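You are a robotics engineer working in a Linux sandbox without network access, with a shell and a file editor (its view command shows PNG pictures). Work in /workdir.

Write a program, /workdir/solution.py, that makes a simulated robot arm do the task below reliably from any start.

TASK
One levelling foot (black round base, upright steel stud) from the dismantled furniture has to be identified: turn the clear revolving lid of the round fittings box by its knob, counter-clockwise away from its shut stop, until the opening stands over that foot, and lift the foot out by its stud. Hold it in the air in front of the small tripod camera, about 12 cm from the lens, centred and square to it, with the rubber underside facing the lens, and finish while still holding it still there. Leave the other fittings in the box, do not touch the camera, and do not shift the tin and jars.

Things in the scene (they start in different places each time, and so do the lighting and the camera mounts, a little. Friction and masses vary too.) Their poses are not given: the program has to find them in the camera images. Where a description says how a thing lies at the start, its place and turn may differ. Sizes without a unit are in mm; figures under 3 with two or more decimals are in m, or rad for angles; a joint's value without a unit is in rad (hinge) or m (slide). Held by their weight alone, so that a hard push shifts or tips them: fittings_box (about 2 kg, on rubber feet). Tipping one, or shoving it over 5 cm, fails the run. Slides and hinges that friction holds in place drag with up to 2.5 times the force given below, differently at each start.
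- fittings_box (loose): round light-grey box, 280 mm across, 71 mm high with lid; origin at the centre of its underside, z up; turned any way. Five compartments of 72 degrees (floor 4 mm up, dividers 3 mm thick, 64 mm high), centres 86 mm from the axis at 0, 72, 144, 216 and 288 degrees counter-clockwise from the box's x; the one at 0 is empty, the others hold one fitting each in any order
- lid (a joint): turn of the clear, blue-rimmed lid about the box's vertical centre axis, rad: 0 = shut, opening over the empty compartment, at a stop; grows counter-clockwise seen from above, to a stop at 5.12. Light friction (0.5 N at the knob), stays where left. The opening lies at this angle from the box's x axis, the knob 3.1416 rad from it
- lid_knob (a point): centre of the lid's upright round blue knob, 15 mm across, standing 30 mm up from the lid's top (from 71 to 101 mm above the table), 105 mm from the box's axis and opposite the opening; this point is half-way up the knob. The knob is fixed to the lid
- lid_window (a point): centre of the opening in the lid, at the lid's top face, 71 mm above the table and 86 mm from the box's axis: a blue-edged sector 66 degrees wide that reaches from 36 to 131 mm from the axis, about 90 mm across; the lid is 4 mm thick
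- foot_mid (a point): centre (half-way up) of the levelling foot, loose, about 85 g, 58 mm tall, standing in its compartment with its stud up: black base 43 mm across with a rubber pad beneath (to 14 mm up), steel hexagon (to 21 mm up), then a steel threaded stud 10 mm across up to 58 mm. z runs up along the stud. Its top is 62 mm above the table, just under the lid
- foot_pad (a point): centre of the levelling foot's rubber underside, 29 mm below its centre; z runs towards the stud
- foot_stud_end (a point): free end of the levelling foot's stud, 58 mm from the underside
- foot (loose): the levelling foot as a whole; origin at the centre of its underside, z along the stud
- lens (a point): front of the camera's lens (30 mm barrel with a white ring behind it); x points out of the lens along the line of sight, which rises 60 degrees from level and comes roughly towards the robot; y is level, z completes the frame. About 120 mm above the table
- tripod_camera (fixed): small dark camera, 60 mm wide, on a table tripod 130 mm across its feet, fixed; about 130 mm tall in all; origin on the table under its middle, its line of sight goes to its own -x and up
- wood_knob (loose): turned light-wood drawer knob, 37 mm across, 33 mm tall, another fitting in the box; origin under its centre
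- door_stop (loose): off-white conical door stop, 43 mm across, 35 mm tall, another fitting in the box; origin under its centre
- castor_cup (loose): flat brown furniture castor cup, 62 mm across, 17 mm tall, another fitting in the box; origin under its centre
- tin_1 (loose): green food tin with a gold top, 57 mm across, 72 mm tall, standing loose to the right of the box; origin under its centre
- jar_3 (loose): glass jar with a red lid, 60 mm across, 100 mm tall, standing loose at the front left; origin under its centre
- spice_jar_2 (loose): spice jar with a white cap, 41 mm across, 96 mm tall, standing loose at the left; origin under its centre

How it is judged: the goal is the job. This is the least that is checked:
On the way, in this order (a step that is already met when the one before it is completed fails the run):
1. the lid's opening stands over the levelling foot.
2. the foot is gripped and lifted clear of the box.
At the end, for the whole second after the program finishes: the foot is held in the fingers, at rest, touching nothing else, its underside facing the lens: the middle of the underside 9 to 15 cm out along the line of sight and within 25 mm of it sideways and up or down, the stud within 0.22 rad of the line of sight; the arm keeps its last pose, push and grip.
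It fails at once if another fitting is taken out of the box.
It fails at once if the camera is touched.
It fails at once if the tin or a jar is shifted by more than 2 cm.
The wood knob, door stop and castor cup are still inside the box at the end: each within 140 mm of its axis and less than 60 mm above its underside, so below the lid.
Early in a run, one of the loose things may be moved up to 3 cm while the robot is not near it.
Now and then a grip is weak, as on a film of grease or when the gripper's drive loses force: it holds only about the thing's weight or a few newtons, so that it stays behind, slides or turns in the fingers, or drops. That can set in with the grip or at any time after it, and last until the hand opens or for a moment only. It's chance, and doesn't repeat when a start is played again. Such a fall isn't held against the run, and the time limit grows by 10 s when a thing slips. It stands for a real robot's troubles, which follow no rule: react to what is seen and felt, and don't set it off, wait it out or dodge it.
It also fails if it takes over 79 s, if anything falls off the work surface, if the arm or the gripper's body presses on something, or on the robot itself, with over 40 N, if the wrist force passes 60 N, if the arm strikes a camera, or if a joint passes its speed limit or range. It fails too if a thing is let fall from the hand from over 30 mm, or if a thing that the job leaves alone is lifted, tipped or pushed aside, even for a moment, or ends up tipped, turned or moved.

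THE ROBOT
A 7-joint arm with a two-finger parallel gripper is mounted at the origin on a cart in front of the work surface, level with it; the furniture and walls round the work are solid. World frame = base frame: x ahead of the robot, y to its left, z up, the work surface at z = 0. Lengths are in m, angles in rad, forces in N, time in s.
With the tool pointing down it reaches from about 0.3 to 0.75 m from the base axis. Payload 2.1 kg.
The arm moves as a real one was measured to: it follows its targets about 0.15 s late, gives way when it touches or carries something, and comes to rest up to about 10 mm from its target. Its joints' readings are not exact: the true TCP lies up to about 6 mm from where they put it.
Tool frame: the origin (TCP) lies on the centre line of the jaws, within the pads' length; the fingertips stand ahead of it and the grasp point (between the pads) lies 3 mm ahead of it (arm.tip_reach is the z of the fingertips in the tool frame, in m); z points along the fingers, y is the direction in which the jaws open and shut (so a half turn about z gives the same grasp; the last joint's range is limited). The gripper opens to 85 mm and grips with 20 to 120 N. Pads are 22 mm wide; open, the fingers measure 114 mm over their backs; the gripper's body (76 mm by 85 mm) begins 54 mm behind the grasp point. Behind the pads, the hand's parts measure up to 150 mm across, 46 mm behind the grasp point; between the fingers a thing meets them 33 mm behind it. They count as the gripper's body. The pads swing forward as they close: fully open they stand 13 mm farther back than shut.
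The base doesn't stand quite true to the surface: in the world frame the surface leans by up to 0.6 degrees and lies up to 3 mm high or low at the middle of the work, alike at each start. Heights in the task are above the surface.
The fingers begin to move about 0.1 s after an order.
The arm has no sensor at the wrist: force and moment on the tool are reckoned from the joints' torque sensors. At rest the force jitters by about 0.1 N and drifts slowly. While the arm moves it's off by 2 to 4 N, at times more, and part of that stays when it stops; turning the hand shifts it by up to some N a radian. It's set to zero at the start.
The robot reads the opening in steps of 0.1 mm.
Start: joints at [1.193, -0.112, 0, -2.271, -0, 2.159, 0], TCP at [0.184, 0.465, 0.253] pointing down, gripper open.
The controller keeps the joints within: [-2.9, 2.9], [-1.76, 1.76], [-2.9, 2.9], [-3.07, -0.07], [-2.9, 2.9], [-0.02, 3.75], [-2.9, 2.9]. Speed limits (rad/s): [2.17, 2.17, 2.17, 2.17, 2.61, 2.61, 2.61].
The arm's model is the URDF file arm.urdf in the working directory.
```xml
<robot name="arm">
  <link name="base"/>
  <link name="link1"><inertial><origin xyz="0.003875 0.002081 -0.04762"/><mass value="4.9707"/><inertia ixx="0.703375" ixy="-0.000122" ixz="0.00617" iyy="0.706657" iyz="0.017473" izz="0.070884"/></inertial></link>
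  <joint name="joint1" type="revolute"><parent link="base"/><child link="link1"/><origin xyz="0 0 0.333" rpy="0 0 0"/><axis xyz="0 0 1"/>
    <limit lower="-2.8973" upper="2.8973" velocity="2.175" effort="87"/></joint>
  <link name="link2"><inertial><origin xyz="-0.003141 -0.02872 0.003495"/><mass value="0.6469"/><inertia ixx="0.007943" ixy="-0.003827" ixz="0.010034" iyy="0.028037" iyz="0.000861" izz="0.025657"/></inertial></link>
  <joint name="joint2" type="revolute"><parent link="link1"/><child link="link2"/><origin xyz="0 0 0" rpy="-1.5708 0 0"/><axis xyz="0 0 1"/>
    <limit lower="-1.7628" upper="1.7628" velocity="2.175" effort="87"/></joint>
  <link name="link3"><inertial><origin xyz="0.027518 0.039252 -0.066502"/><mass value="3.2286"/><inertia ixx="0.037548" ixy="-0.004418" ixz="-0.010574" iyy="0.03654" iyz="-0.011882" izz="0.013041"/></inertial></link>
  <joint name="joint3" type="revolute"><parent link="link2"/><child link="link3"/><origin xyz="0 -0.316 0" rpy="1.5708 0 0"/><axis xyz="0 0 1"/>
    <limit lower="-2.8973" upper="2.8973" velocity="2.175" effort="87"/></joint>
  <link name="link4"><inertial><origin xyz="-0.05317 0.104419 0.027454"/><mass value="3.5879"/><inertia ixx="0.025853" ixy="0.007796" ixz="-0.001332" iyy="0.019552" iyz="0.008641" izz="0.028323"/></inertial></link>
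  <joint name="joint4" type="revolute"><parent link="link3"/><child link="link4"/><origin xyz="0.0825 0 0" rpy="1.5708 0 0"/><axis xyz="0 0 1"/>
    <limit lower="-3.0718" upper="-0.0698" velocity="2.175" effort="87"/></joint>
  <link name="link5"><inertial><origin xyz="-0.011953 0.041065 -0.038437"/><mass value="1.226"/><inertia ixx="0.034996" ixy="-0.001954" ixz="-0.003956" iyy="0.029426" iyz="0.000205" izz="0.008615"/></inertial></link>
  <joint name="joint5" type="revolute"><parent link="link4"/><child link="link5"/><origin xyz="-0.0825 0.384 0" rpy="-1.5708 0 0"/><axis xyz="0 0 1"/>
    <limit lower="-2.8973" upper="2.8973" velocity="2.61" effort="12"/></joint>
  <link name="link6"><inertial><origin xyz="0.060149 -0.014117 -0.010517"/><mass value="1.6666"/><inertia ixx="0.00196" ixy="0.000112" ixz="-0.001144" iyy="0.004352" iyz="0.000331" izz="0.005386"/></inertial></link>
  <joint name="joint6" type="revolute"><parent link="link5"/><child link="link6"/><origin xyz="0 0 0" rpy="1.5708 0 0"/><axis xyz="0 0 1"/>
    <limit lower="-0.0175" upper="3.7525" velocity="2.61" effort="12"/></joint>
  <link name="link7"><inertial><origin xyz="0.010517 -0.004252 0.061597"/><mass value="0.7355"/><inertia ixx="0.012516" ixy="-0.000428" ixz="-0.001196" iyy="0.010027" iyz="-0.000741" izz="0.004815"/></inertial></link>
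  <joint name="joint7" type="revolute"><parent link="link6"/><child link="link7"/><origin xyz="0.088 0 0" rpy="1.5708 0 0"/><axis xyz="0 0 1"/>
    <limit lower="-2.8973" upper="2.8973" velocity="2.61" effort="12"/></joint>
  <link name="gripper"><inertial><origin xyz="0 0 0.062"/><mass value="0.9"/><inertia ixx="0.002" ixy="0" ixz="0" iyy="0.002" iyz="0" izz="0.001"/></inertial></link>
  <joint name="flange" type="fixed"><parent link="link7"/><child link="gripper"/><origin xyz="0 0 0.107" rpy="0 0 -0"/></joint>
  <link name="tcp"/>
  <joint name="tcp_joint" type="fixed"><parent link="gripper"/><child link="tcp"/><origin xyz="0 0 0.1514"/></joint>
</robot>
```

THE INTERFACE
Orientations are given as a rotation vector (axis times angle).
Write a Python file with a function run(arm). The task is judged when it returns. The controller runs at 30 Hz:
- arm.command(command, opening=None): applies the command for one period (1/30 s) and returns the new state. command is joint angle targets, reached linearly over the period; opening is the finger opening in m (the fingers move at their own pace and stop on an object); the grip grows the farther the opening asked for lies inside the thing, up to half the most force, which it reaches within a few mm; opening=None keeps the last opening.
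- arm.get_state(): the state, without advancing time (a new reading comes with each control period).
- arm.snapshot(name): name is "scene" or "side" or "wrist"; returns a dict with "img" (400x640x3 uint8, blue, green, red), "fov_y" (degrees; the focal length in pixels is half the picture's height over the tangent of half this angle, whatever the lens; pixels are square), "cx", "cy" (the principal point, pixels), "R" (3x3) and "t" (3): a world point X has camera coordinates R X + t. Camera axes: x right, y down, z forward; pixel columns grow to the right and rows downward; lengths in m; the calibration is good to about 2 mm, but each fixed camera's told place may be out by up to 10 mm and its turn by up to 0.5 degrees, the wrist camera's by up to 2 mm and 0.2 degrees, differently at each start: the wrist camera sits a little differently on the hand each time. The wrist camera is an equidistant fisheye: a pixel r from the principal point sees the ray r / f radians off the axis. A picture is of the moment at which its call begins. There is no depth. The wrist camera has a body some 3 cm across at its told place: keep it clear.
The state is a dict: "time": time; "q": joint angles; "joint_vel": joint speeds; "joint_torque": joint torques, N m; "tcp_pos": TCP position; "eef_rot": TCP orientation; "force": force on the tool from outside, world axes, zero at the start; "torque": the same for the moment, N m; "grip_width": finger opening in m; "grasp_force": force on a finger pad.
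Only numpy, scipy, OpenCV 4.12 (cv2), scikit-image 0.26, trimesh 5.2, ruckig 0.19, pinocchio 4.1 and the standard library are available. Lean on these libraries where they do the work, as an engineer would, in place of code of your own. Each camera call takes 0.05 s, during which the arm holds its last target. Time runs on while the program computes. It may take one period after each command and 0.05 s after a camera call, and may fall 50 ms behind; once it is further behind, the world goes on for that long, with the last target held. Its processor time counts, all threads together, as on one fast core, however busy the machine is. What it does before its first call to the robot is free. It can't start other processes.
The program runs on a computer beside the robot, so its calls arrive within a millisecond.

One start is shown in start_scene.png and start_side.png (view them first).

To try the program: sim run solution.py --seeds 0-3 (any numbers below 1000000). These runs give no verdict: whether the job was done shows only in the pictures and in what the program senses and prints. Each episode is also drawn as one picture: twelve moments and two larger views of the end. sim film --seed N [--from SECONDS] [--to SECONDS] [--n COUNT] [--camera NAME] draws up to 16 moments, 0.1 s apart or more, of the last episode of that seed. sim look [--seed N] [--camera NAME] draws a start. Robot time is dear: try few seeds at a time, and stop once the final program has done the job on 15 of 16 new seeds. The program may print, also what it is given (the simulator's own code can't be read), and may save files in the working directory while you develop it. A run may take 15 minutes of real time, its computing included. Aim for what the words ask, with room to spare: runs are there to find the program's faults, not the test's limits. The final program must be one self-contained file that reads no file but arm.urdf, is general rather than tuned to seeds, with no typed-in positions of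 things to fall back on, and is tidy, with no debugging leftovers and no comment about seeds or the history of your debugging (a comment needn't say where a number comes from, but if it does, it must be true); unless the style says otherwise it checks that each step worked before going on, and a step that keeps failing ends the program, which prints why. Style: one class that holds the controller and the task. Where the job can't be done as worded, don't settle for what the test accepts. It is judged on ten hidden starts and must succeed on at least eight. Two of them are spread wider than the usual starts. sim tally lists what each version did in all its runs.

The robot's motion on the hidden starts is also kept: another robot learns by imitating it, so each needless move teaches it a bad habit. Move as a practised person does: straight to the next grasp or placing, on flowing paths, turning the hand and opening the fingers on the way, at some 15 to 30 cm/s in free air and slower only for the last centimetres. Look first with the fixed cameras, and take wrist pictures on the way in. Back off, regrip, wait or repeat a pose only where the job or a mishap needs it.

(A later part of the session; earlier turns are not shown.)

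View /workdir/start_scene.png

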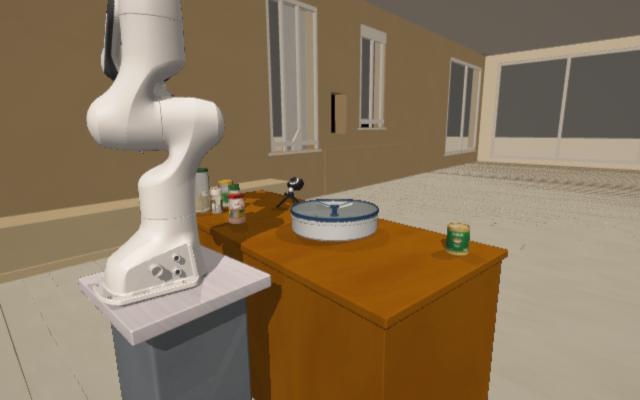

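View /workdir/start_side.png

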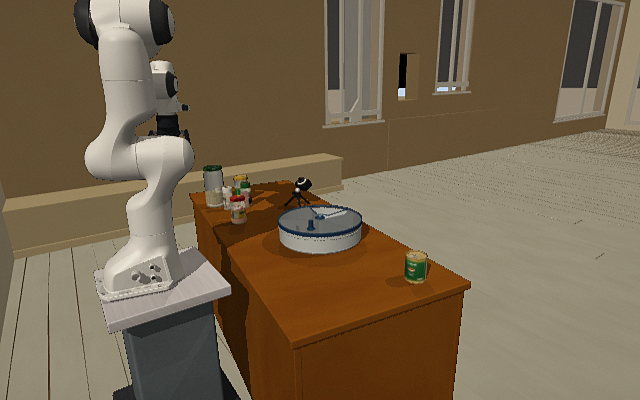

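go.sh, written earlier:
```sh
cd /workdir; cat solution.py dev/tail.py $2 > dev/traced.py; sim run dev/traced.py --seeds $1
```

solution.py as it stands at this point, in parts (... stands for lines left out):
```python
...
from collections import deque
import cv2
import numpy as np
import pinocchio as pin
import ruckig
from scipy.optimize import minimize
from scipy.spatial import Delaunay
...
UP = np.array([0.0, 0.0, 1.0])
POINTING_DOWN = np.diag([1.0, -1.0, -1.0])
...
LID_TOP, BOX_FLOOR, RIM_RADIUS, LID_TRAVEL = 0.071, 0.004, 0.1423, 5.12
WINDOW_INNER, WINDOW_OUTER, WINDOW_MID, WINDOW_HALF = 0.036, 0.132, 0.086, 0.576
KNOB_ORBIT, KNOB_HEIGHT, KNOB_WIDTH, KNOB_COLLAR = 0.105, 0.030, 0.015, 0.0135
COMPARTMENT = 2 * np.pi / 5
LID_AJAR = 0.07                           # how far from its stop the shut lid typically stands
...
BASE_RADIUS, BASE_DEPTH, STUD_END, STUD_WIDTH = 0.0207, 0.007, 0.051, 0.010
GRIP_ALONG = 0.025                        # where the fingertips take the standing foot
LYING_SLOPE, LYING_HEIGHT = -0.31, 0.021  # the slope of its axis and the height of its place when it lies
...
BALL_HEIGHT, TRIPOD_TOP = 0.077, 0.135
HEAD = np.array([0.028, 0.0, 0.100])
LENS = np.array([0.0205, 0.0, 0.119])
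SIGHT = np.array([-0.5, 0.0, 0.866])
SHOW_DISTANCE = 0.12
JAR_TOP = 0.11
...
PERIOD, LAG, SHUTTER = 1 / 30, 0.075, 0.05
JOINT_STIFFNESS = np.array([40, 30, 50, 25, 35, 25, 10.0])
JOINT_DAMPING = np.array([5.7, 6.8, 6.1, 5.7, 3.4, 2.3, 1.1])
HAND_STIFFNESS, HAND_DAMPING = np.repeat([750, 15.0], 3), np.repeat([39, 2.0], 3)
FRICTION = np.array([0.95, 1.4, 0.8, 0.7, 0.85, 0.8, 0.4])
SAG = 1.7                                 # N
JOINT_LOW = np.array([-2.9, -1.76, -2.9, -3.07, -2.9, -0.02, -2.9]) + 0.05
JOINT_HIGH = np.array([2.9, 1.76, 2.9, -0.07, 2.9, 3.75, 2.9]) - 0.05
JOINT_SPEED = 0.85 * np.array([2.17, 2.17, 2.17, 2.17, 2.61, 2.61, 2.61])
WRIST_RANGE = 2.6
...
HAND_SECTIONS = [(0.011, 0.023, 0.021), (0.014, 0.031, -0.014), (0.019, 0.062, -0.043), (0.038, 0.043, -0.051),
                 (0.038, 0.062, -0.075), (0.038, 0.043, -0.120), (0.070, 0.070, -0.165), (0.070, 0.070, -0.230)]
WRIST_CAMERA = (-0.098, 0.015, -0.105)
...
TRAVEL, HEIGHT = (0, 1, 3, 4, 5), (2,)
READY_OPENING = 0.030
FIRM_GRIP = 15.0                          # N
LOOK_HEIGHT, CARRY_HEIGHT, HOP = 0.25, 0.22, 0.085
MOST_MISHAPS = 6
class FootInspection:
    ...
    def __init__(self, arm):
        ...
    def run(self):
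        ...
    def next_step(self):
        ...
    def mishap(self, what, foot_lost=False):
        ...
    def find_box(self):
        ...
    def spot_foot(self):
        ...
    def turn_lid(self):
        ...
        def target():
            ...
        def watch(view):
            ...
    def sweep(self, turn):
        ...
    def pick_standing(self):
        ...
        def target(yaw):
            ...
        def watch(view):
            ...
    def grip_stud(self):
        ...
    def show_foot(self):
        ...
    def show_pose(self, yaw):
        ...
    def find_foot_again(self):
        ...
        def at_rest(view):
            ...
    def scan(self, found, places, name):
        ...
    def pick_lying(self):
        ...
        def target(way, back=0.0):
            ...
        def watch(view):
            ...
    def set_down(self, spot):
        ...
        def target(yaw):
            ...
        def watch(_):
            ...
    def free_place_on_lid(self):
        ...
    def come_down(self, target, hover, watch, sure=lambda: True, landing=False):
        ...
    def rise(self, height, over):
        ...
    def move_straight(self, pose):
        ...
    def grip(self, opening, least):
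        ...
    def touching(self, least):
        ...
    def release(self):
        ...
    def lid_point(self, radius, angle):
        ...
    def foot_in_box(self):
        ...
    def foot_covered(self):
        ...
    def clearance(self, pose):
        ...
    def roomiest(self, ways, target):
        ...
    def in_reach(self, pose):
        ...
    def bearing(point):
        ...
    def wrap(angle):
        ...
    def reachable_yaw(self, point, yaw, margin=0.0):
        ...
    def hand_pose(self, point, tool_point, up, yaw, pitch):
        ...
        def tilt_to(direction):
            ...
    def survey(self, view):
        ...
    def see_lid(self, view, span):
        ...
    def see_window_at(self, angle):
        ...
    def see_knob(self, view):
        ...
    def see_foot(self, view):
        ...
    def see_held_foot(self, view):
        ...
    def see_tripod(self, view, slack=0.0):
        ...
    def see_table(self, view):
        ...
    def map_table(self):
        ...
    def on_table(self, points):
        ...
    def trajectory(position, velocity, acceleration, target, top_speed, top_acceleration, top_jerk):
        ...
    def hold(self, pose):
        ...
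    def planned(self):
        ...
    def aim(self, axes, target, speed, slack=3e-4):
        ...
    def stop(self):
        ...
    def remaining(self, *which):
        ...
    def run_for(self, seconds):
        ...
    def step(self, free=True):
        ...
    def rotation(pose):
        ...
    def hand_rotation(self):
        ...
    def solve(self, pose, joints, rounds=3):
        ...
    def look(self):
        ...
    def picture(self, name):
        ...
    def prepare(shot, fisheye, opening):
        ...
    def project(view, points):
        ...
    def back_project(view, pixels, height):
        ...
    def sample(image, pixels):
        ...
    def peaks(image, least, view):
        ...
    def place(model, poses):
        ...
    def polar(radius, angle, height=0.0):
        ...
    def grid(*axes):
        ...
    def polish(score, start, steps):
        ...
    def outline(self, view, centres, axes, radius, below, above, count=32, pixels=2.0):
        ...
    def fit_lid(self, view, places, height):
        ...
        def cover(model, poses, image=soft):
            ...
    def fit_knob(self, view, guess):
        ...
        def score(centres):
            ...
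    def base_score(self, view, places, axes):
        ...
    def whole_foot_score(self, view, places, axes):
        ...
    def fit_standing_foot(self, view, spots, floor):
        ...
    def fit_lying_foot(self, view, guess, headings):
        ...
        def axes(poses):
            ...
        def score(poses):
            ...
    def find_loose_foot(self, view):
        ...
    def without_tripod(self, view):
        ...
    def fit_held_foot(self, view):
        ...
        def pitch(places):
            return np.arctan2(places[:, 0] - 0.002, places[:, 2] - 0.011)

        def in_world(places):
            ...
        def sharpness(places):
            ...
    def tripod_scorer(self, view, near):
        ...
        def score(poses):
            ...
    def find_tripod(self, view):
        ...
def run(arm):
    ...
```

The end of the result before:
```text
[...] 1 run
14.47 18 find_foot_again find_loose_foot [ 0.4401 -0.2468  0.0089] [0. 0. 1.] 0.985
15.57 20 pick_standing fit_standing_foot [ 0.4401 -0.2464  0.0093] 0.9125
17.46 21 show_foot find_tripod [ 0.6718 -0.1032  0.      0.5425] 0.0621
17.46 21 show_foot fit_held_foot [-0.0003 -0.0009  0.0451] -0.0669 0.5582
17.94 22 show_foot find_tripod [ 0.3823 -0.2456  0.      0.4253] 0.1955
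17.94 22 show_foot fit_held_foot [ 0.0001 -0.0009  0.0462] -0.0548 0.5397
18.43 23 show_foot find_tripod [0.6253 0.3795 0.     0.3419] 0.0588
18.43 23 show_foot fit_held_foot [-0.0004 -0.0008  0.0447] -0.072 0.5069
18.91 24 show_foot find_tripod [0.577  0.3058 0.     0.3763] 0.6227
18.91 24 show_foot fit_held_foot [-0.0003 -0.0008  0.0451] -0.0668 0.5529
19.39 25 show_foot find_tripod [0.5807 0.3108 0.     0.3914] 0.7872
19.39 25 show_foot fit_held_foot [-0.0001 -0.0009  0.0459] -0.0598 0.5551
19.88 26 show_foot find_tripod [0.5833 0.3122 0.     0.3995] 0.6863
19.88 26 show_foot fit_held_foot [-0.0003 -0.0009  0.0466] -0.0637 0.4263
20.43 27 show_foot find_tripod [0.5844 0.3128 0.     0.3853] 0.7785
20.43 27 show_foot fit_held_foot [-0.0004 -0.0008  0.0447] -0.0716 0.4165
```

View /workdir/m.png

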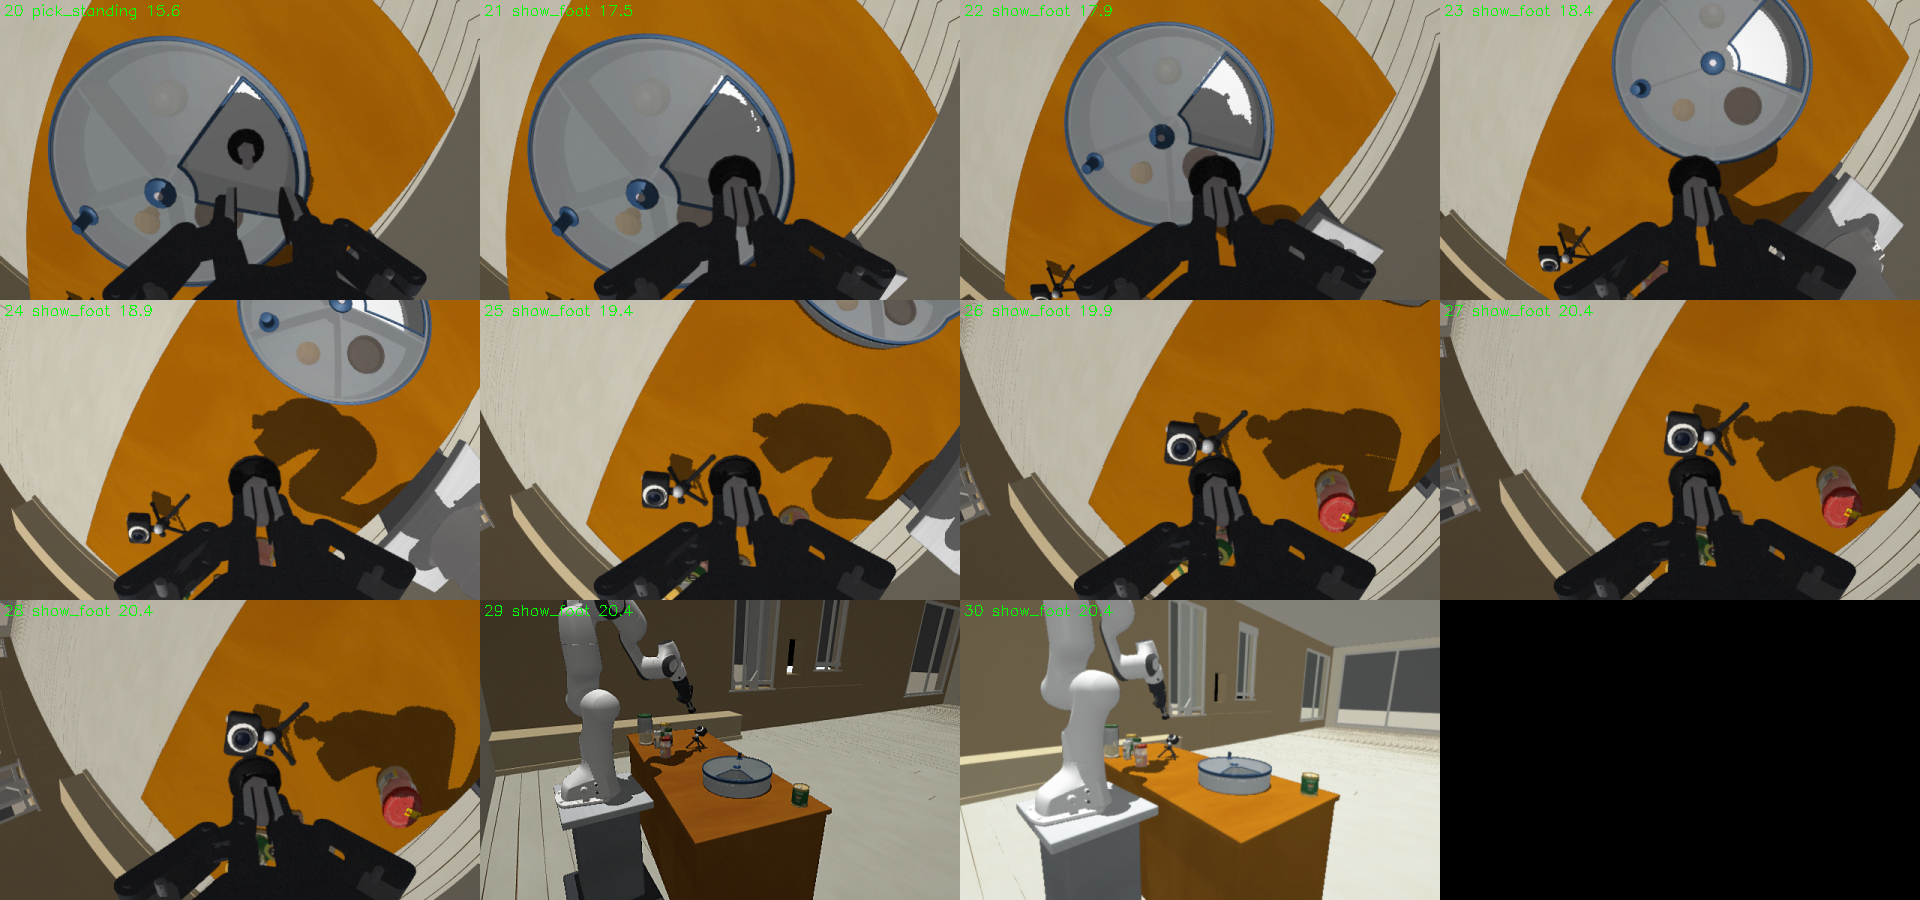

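```bash
cd /workdir; python - <<'E'
import pickle,glob
L,W,log=pickle.load(open(sorted(glob.glob('data/run*'))[-1],'rb'))
print([(round(l[3]['time'],2),round(l[3]['grasp_force'],1),round(l[3]['grip_width']*1000,1)) for l in L if 10.6<l[3]['time']<12.1])
E
sed -i 's/places\[:, 0\] - 0.002/places[:, 0] - 0.001/' solution.py
sh dev/go.sh 3 dev/drop_2.4.py;  sh dev/go.sh 4,6 dev/drop_1.7.py
```

```text
[(10.62, 1.4, 11.8), (10.65, 60.9, 7.9), (10.68, 59.0, 7.9), (10.72, 59.0, 7.9), (10.75, 59.0, 7.9), (10.78, 59.0, 7.9), (10.82, 58.9, 7.9), (10.85, 58.8, 7.9), (10.88, 30.5, 8.8), (10.92, 16.0, 9.4), (10.95, 14.3, 9.4), (10.98, 13.2, 9.4), (11.02, 12.9, 9.5), (11.05, 12.8, 9.5), (11.08, 12.8, 9.5), (11.12, 12.8, 9.5), (11.15, 12.8, 9.5), (11.18, 12.8, 9.5), (11.22, 12.8, 9.5), (11.3, 12.8, 9.5), (11.33, 12.8, 9.5), (11.37, 12.8, 9.5), (11.4, 12.8, 9.5), (11.43, 12.8, 9.5), (11.47, 12.8, 9.5), (11.5, 12.8, 9.5), (11.53, 12.8, 9.5), (11.57, 12.8, 9.5), (11.6, 12.8, 9.5), (11.63, 12.8, 9.5), (11.72, 12.9, 9.5), (11.75, 12.8, 9.5), (11.78, 12.8, 9.5), (11.82, 12.7, 9.5), (11.85, 12.6, 9.5), (11.88, 12.6, 9.5), (11.92, 12.6, 9.5), (11.95, 12.6, 9.5), (11.98, 0.0, 13.0), (12.02, 0.0, 17.8), (12.05, 0.0, 22.8), (12.08, 0.0, 27.7)]
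seed 3: ran (26.47 s, 0.82 s of it while the program computed)
  peaks (forces smoothed over 0.04 s; joint_speed as a share of its limit): {'wrist_N': 9.4, 'joint_speed': 0.84}
  printed:
    0.00 spot_foot [0.1843 0.4643 0.2531] w 0.08536 F [0. 0. 0.] g 0 q7 0.00
    2.35 turn_lid [0.4349 0.0129 0.2532] w 0.03003 F [-0.6 -0.4 -1.9] g 0 q7 -0.06
    4.58 sweep [ 0.4043 -0.2116  0.101 ] w 0.013640000000000001 F [-3.2 -1.9  1.2] g 31 q7 0.85
    8.05 pick_standing [ 0.574  -0.1031  0.1022] w 0.022000000000000002 F [-0.1 -1.  -1.2] g 0 q7 -2.52
    10.38 grip_stud [ 0.4434 -0.246   0.0558] w 0.03003 F [-1.4 -1.6 -1.5] g 0 q7 -2.61
    10.68 show_foot [ 0.4443 -0.2453  0.0562] w 0.00792 F [-1.4 -1.6 -3.1] g 59 q7 -2.61
    Mishap at 13.6 s: the foot slipped out of the fingers
    13.90 find_foot_again [0.5083 0.2546 0.2684] w 0.0 F [-1.5  1.  -1.7] g 0 q7 -1.61
    14.90 pick_lying [0.5091 0.2529 0.2701] w 0.03003 F [-1.9  0.1 -2.1] g 0 q7 -1.59
    18.10 grip_stud [0.3712 0.1165 0.023 ] w 0.03003 F [ 0.  -0.3 -0. ] g 0 q7 -2.66
    18.40 set_down [0.3712 0.1167 0.0233] w 0.00715 F [ 0.6 -1.4  0.5] g 59 q7 -2.66
    23.00 find_foot_again [ 0.4475 -0.1172  0.1282] w 0.03003 F [-0.3 -1.3 -1.7] g 0 q7 -0.62
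    24.97 pick_lying [ 0.4456 -0.116   0.2496] w 0.03003 F [-0.9 -0.2 -3. ] g 0 q7 -1.15
    Stopped: there is no room for the hand where the foot is
    24.97 data/run_1799218518463586571.pkl w 0.03003 err [-0.0015  0.0004 -0.0004]
seed 3 drawn, picture: /workdir/pics/film_20_3.png
1 run
seed 4: ran (24.97 s, 1.15 s of it while the program computed)
  peaks (forces smoothed over 0.04 s; joint_speed as a share of its limit): {'wrist_N': 21.49, 'joint_speed': 0.9}
  printed:
    0.00 spot_foot [0.1843 0.4643 0.2531] w 0.08536 F [0. 0. 0.] g 0 q7 -0.00
    1.97 turn_lid [0.4273 0.1273 0.2533] w 0.03003 F [-0.1  3.8 -0.2] g 0 q7 -0.05
    4.20 sweep [ 0.6511 -0.0661  0.1018] w 0.01375 F [0.  4.5 2.6] g 32 q7 -0.19
    6.80 pick_standing [ 0.4619 -0.1131  0.1001] w 0.022000000000000002 F [ 4.2 -0.3  1.5] g 0 q7 -2.66
    9.23 grip_stud [ 0.6449 -0.1404  0.0571] w 0.03003 F [ 4.6 -0.1  1.8] g 0 q7 -2.60
    9.53 show_foot [ 0.6453 -0.1403  0.0574] w 0.00803 F [ 4.3 -0.5  0.7] g 59 q7 -2.60
    Mishap at 11.7 s: the foot slipped out of the fingers
    11.98 find_foot_again [0.556  0.1645 0.2687] w 0.0 F [ 3.1  1.4 -0.6] g 0 q7 -2.24
    13.36 pick_lying [0.5565 0.1617 0.2691] w 0.03003 F [4.3 0.7 0.1] g 0 q7 -2.23
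    16.81 grip_stud [0.4792 0.0522 0.0217] w 0.03003 F [-2.6  0.9 11.3] g 5 q7 -1.41
    17.11 set_down [0.4811 0.0518 0.0224] w 0.0074800000000000005 F [3.2 1.6 7.8] g 62 q7 -1.41
    21.51 find_foot_again [ 0.5946 -0.0504  0.1224] w 0.03003 F [2.7 1.9 2.3] g 0 q7 -0.77
    23.47 pick_lying [ 0.5949 -0.0484  0.248 ] w 0.03003 F [2.8 0.8 0.4] g 0 q7 -1.19
    Stopped: there is no room for the hand where the foot is
    23.47 data/run_1799218555034708459.pkl w 0.03003 err [-0.0001  0.0012 -0.002 ]
seed 6: ran (29.55 s, 0.8 s of it while the program computed)
  peaks (forces smoothed over 0.04 s; joint_speed as a share of its limit): {'wrist_N': 6.23, 'joint_speed': 0.88}
  printed:
    0.00 spot_foot [0.1843 0.4643 0.2531] w 0.08536 F [0. 0. 0.] g 0 q7 -0.00
    1.64 turn_lid [0.3547 0.2091 0.2534] w 0.03003 F [ 1.7 -2.1 -0.3] g 0 q7 0.00
    3.94 sweep [ 0.4742 -0.0849  0.1038] w 0.013640000000000001 F [ 0.9 -4.3  0.1] g 30 q7 0.13
    6.61 pick_standing [ 0.5692 -0.2606  0.1043] w 0.022000000000000002 F [-4.   0.5  0.4] g 0 q7 -2.58
    9.14 grip_stud [ 0.5325 -0.0787  0.0589] w 0.03003 F [-2.9  0.6  0.8] g 0 q7 -2.30
    9.44 show_foot [ 0.5329 -0.0788  0.0592] w 0.00781 F [-3.1 -0.5 -0.7] g 58 q7 -2.30
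    Mishap at 11.6 s: the foot slipped out of the fingers
    11.93 find_foot_again [0.5521 0.2438 0.2689] w 0.0 F [-4.   0.9 -0.6] g 0 q7 -1.54
    12.46 pick_lying [0.5531 0.2421 0.269 ] w 0.03003 F [-4.3 -0.9  0.4] g 0 q7 -1.54
    15.76 grip_stud [0.5    0.1369 0.0259] w 0.03003 F [-0.4  0.6  2.6] g 0 q7 -2.43
    16.06 set_down [0.4999 0.1372 0.026 ] w 0.00715 F [0.4 0.3 3.4] g 59 q7 -2.43
    Mishap at 17.2 s: the foot slipped out of the fingers
    17.41 find_foot_again [0.4988 0.1361 0.21  ] w 0.0 F [0.6 0.7 3.2] g 0 q7 -1.59
    18.77 pick_lying [0.4995 0.1365 0.2509] w 0.03003 F [-0.5 -0.2  1.5] g 0 q7 -1.44
    21.32 grip_stud [0.4999 0.1363 0.0259] w 0.03003 F [-0.1 -1.8  1.9] g 0 q7 -2.43
    21.62 set_down [0.4998 0.1367 0.0259] w 0.00715 F [ 0.3 -1.5  3.4] g 59 q7 -2.43
    26.15 find_foot_again [ 0.6387 -0.1505  0.1251] w 0.03003 F [-2.  -1.  -0.5] g 0 q7 -0.89
    28.05 pick_lying [ 0.6392 -0.1498  0.2474] w 0.03003 F [-2.1 -1.9 -1.1] g 0 q7 -1.25
    Stopped: there is no room for the hand where the foot is
    28.05 data/run_1799218564655375510.pkl w 0.03003 err [-0.0002  0.0006 -0.0026]
seed 4 drawn, picture: /workdir/pics/film_22_4.png
seed 6 drawn, picture: /workdir/pics/film_22_6.png
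2 run
```

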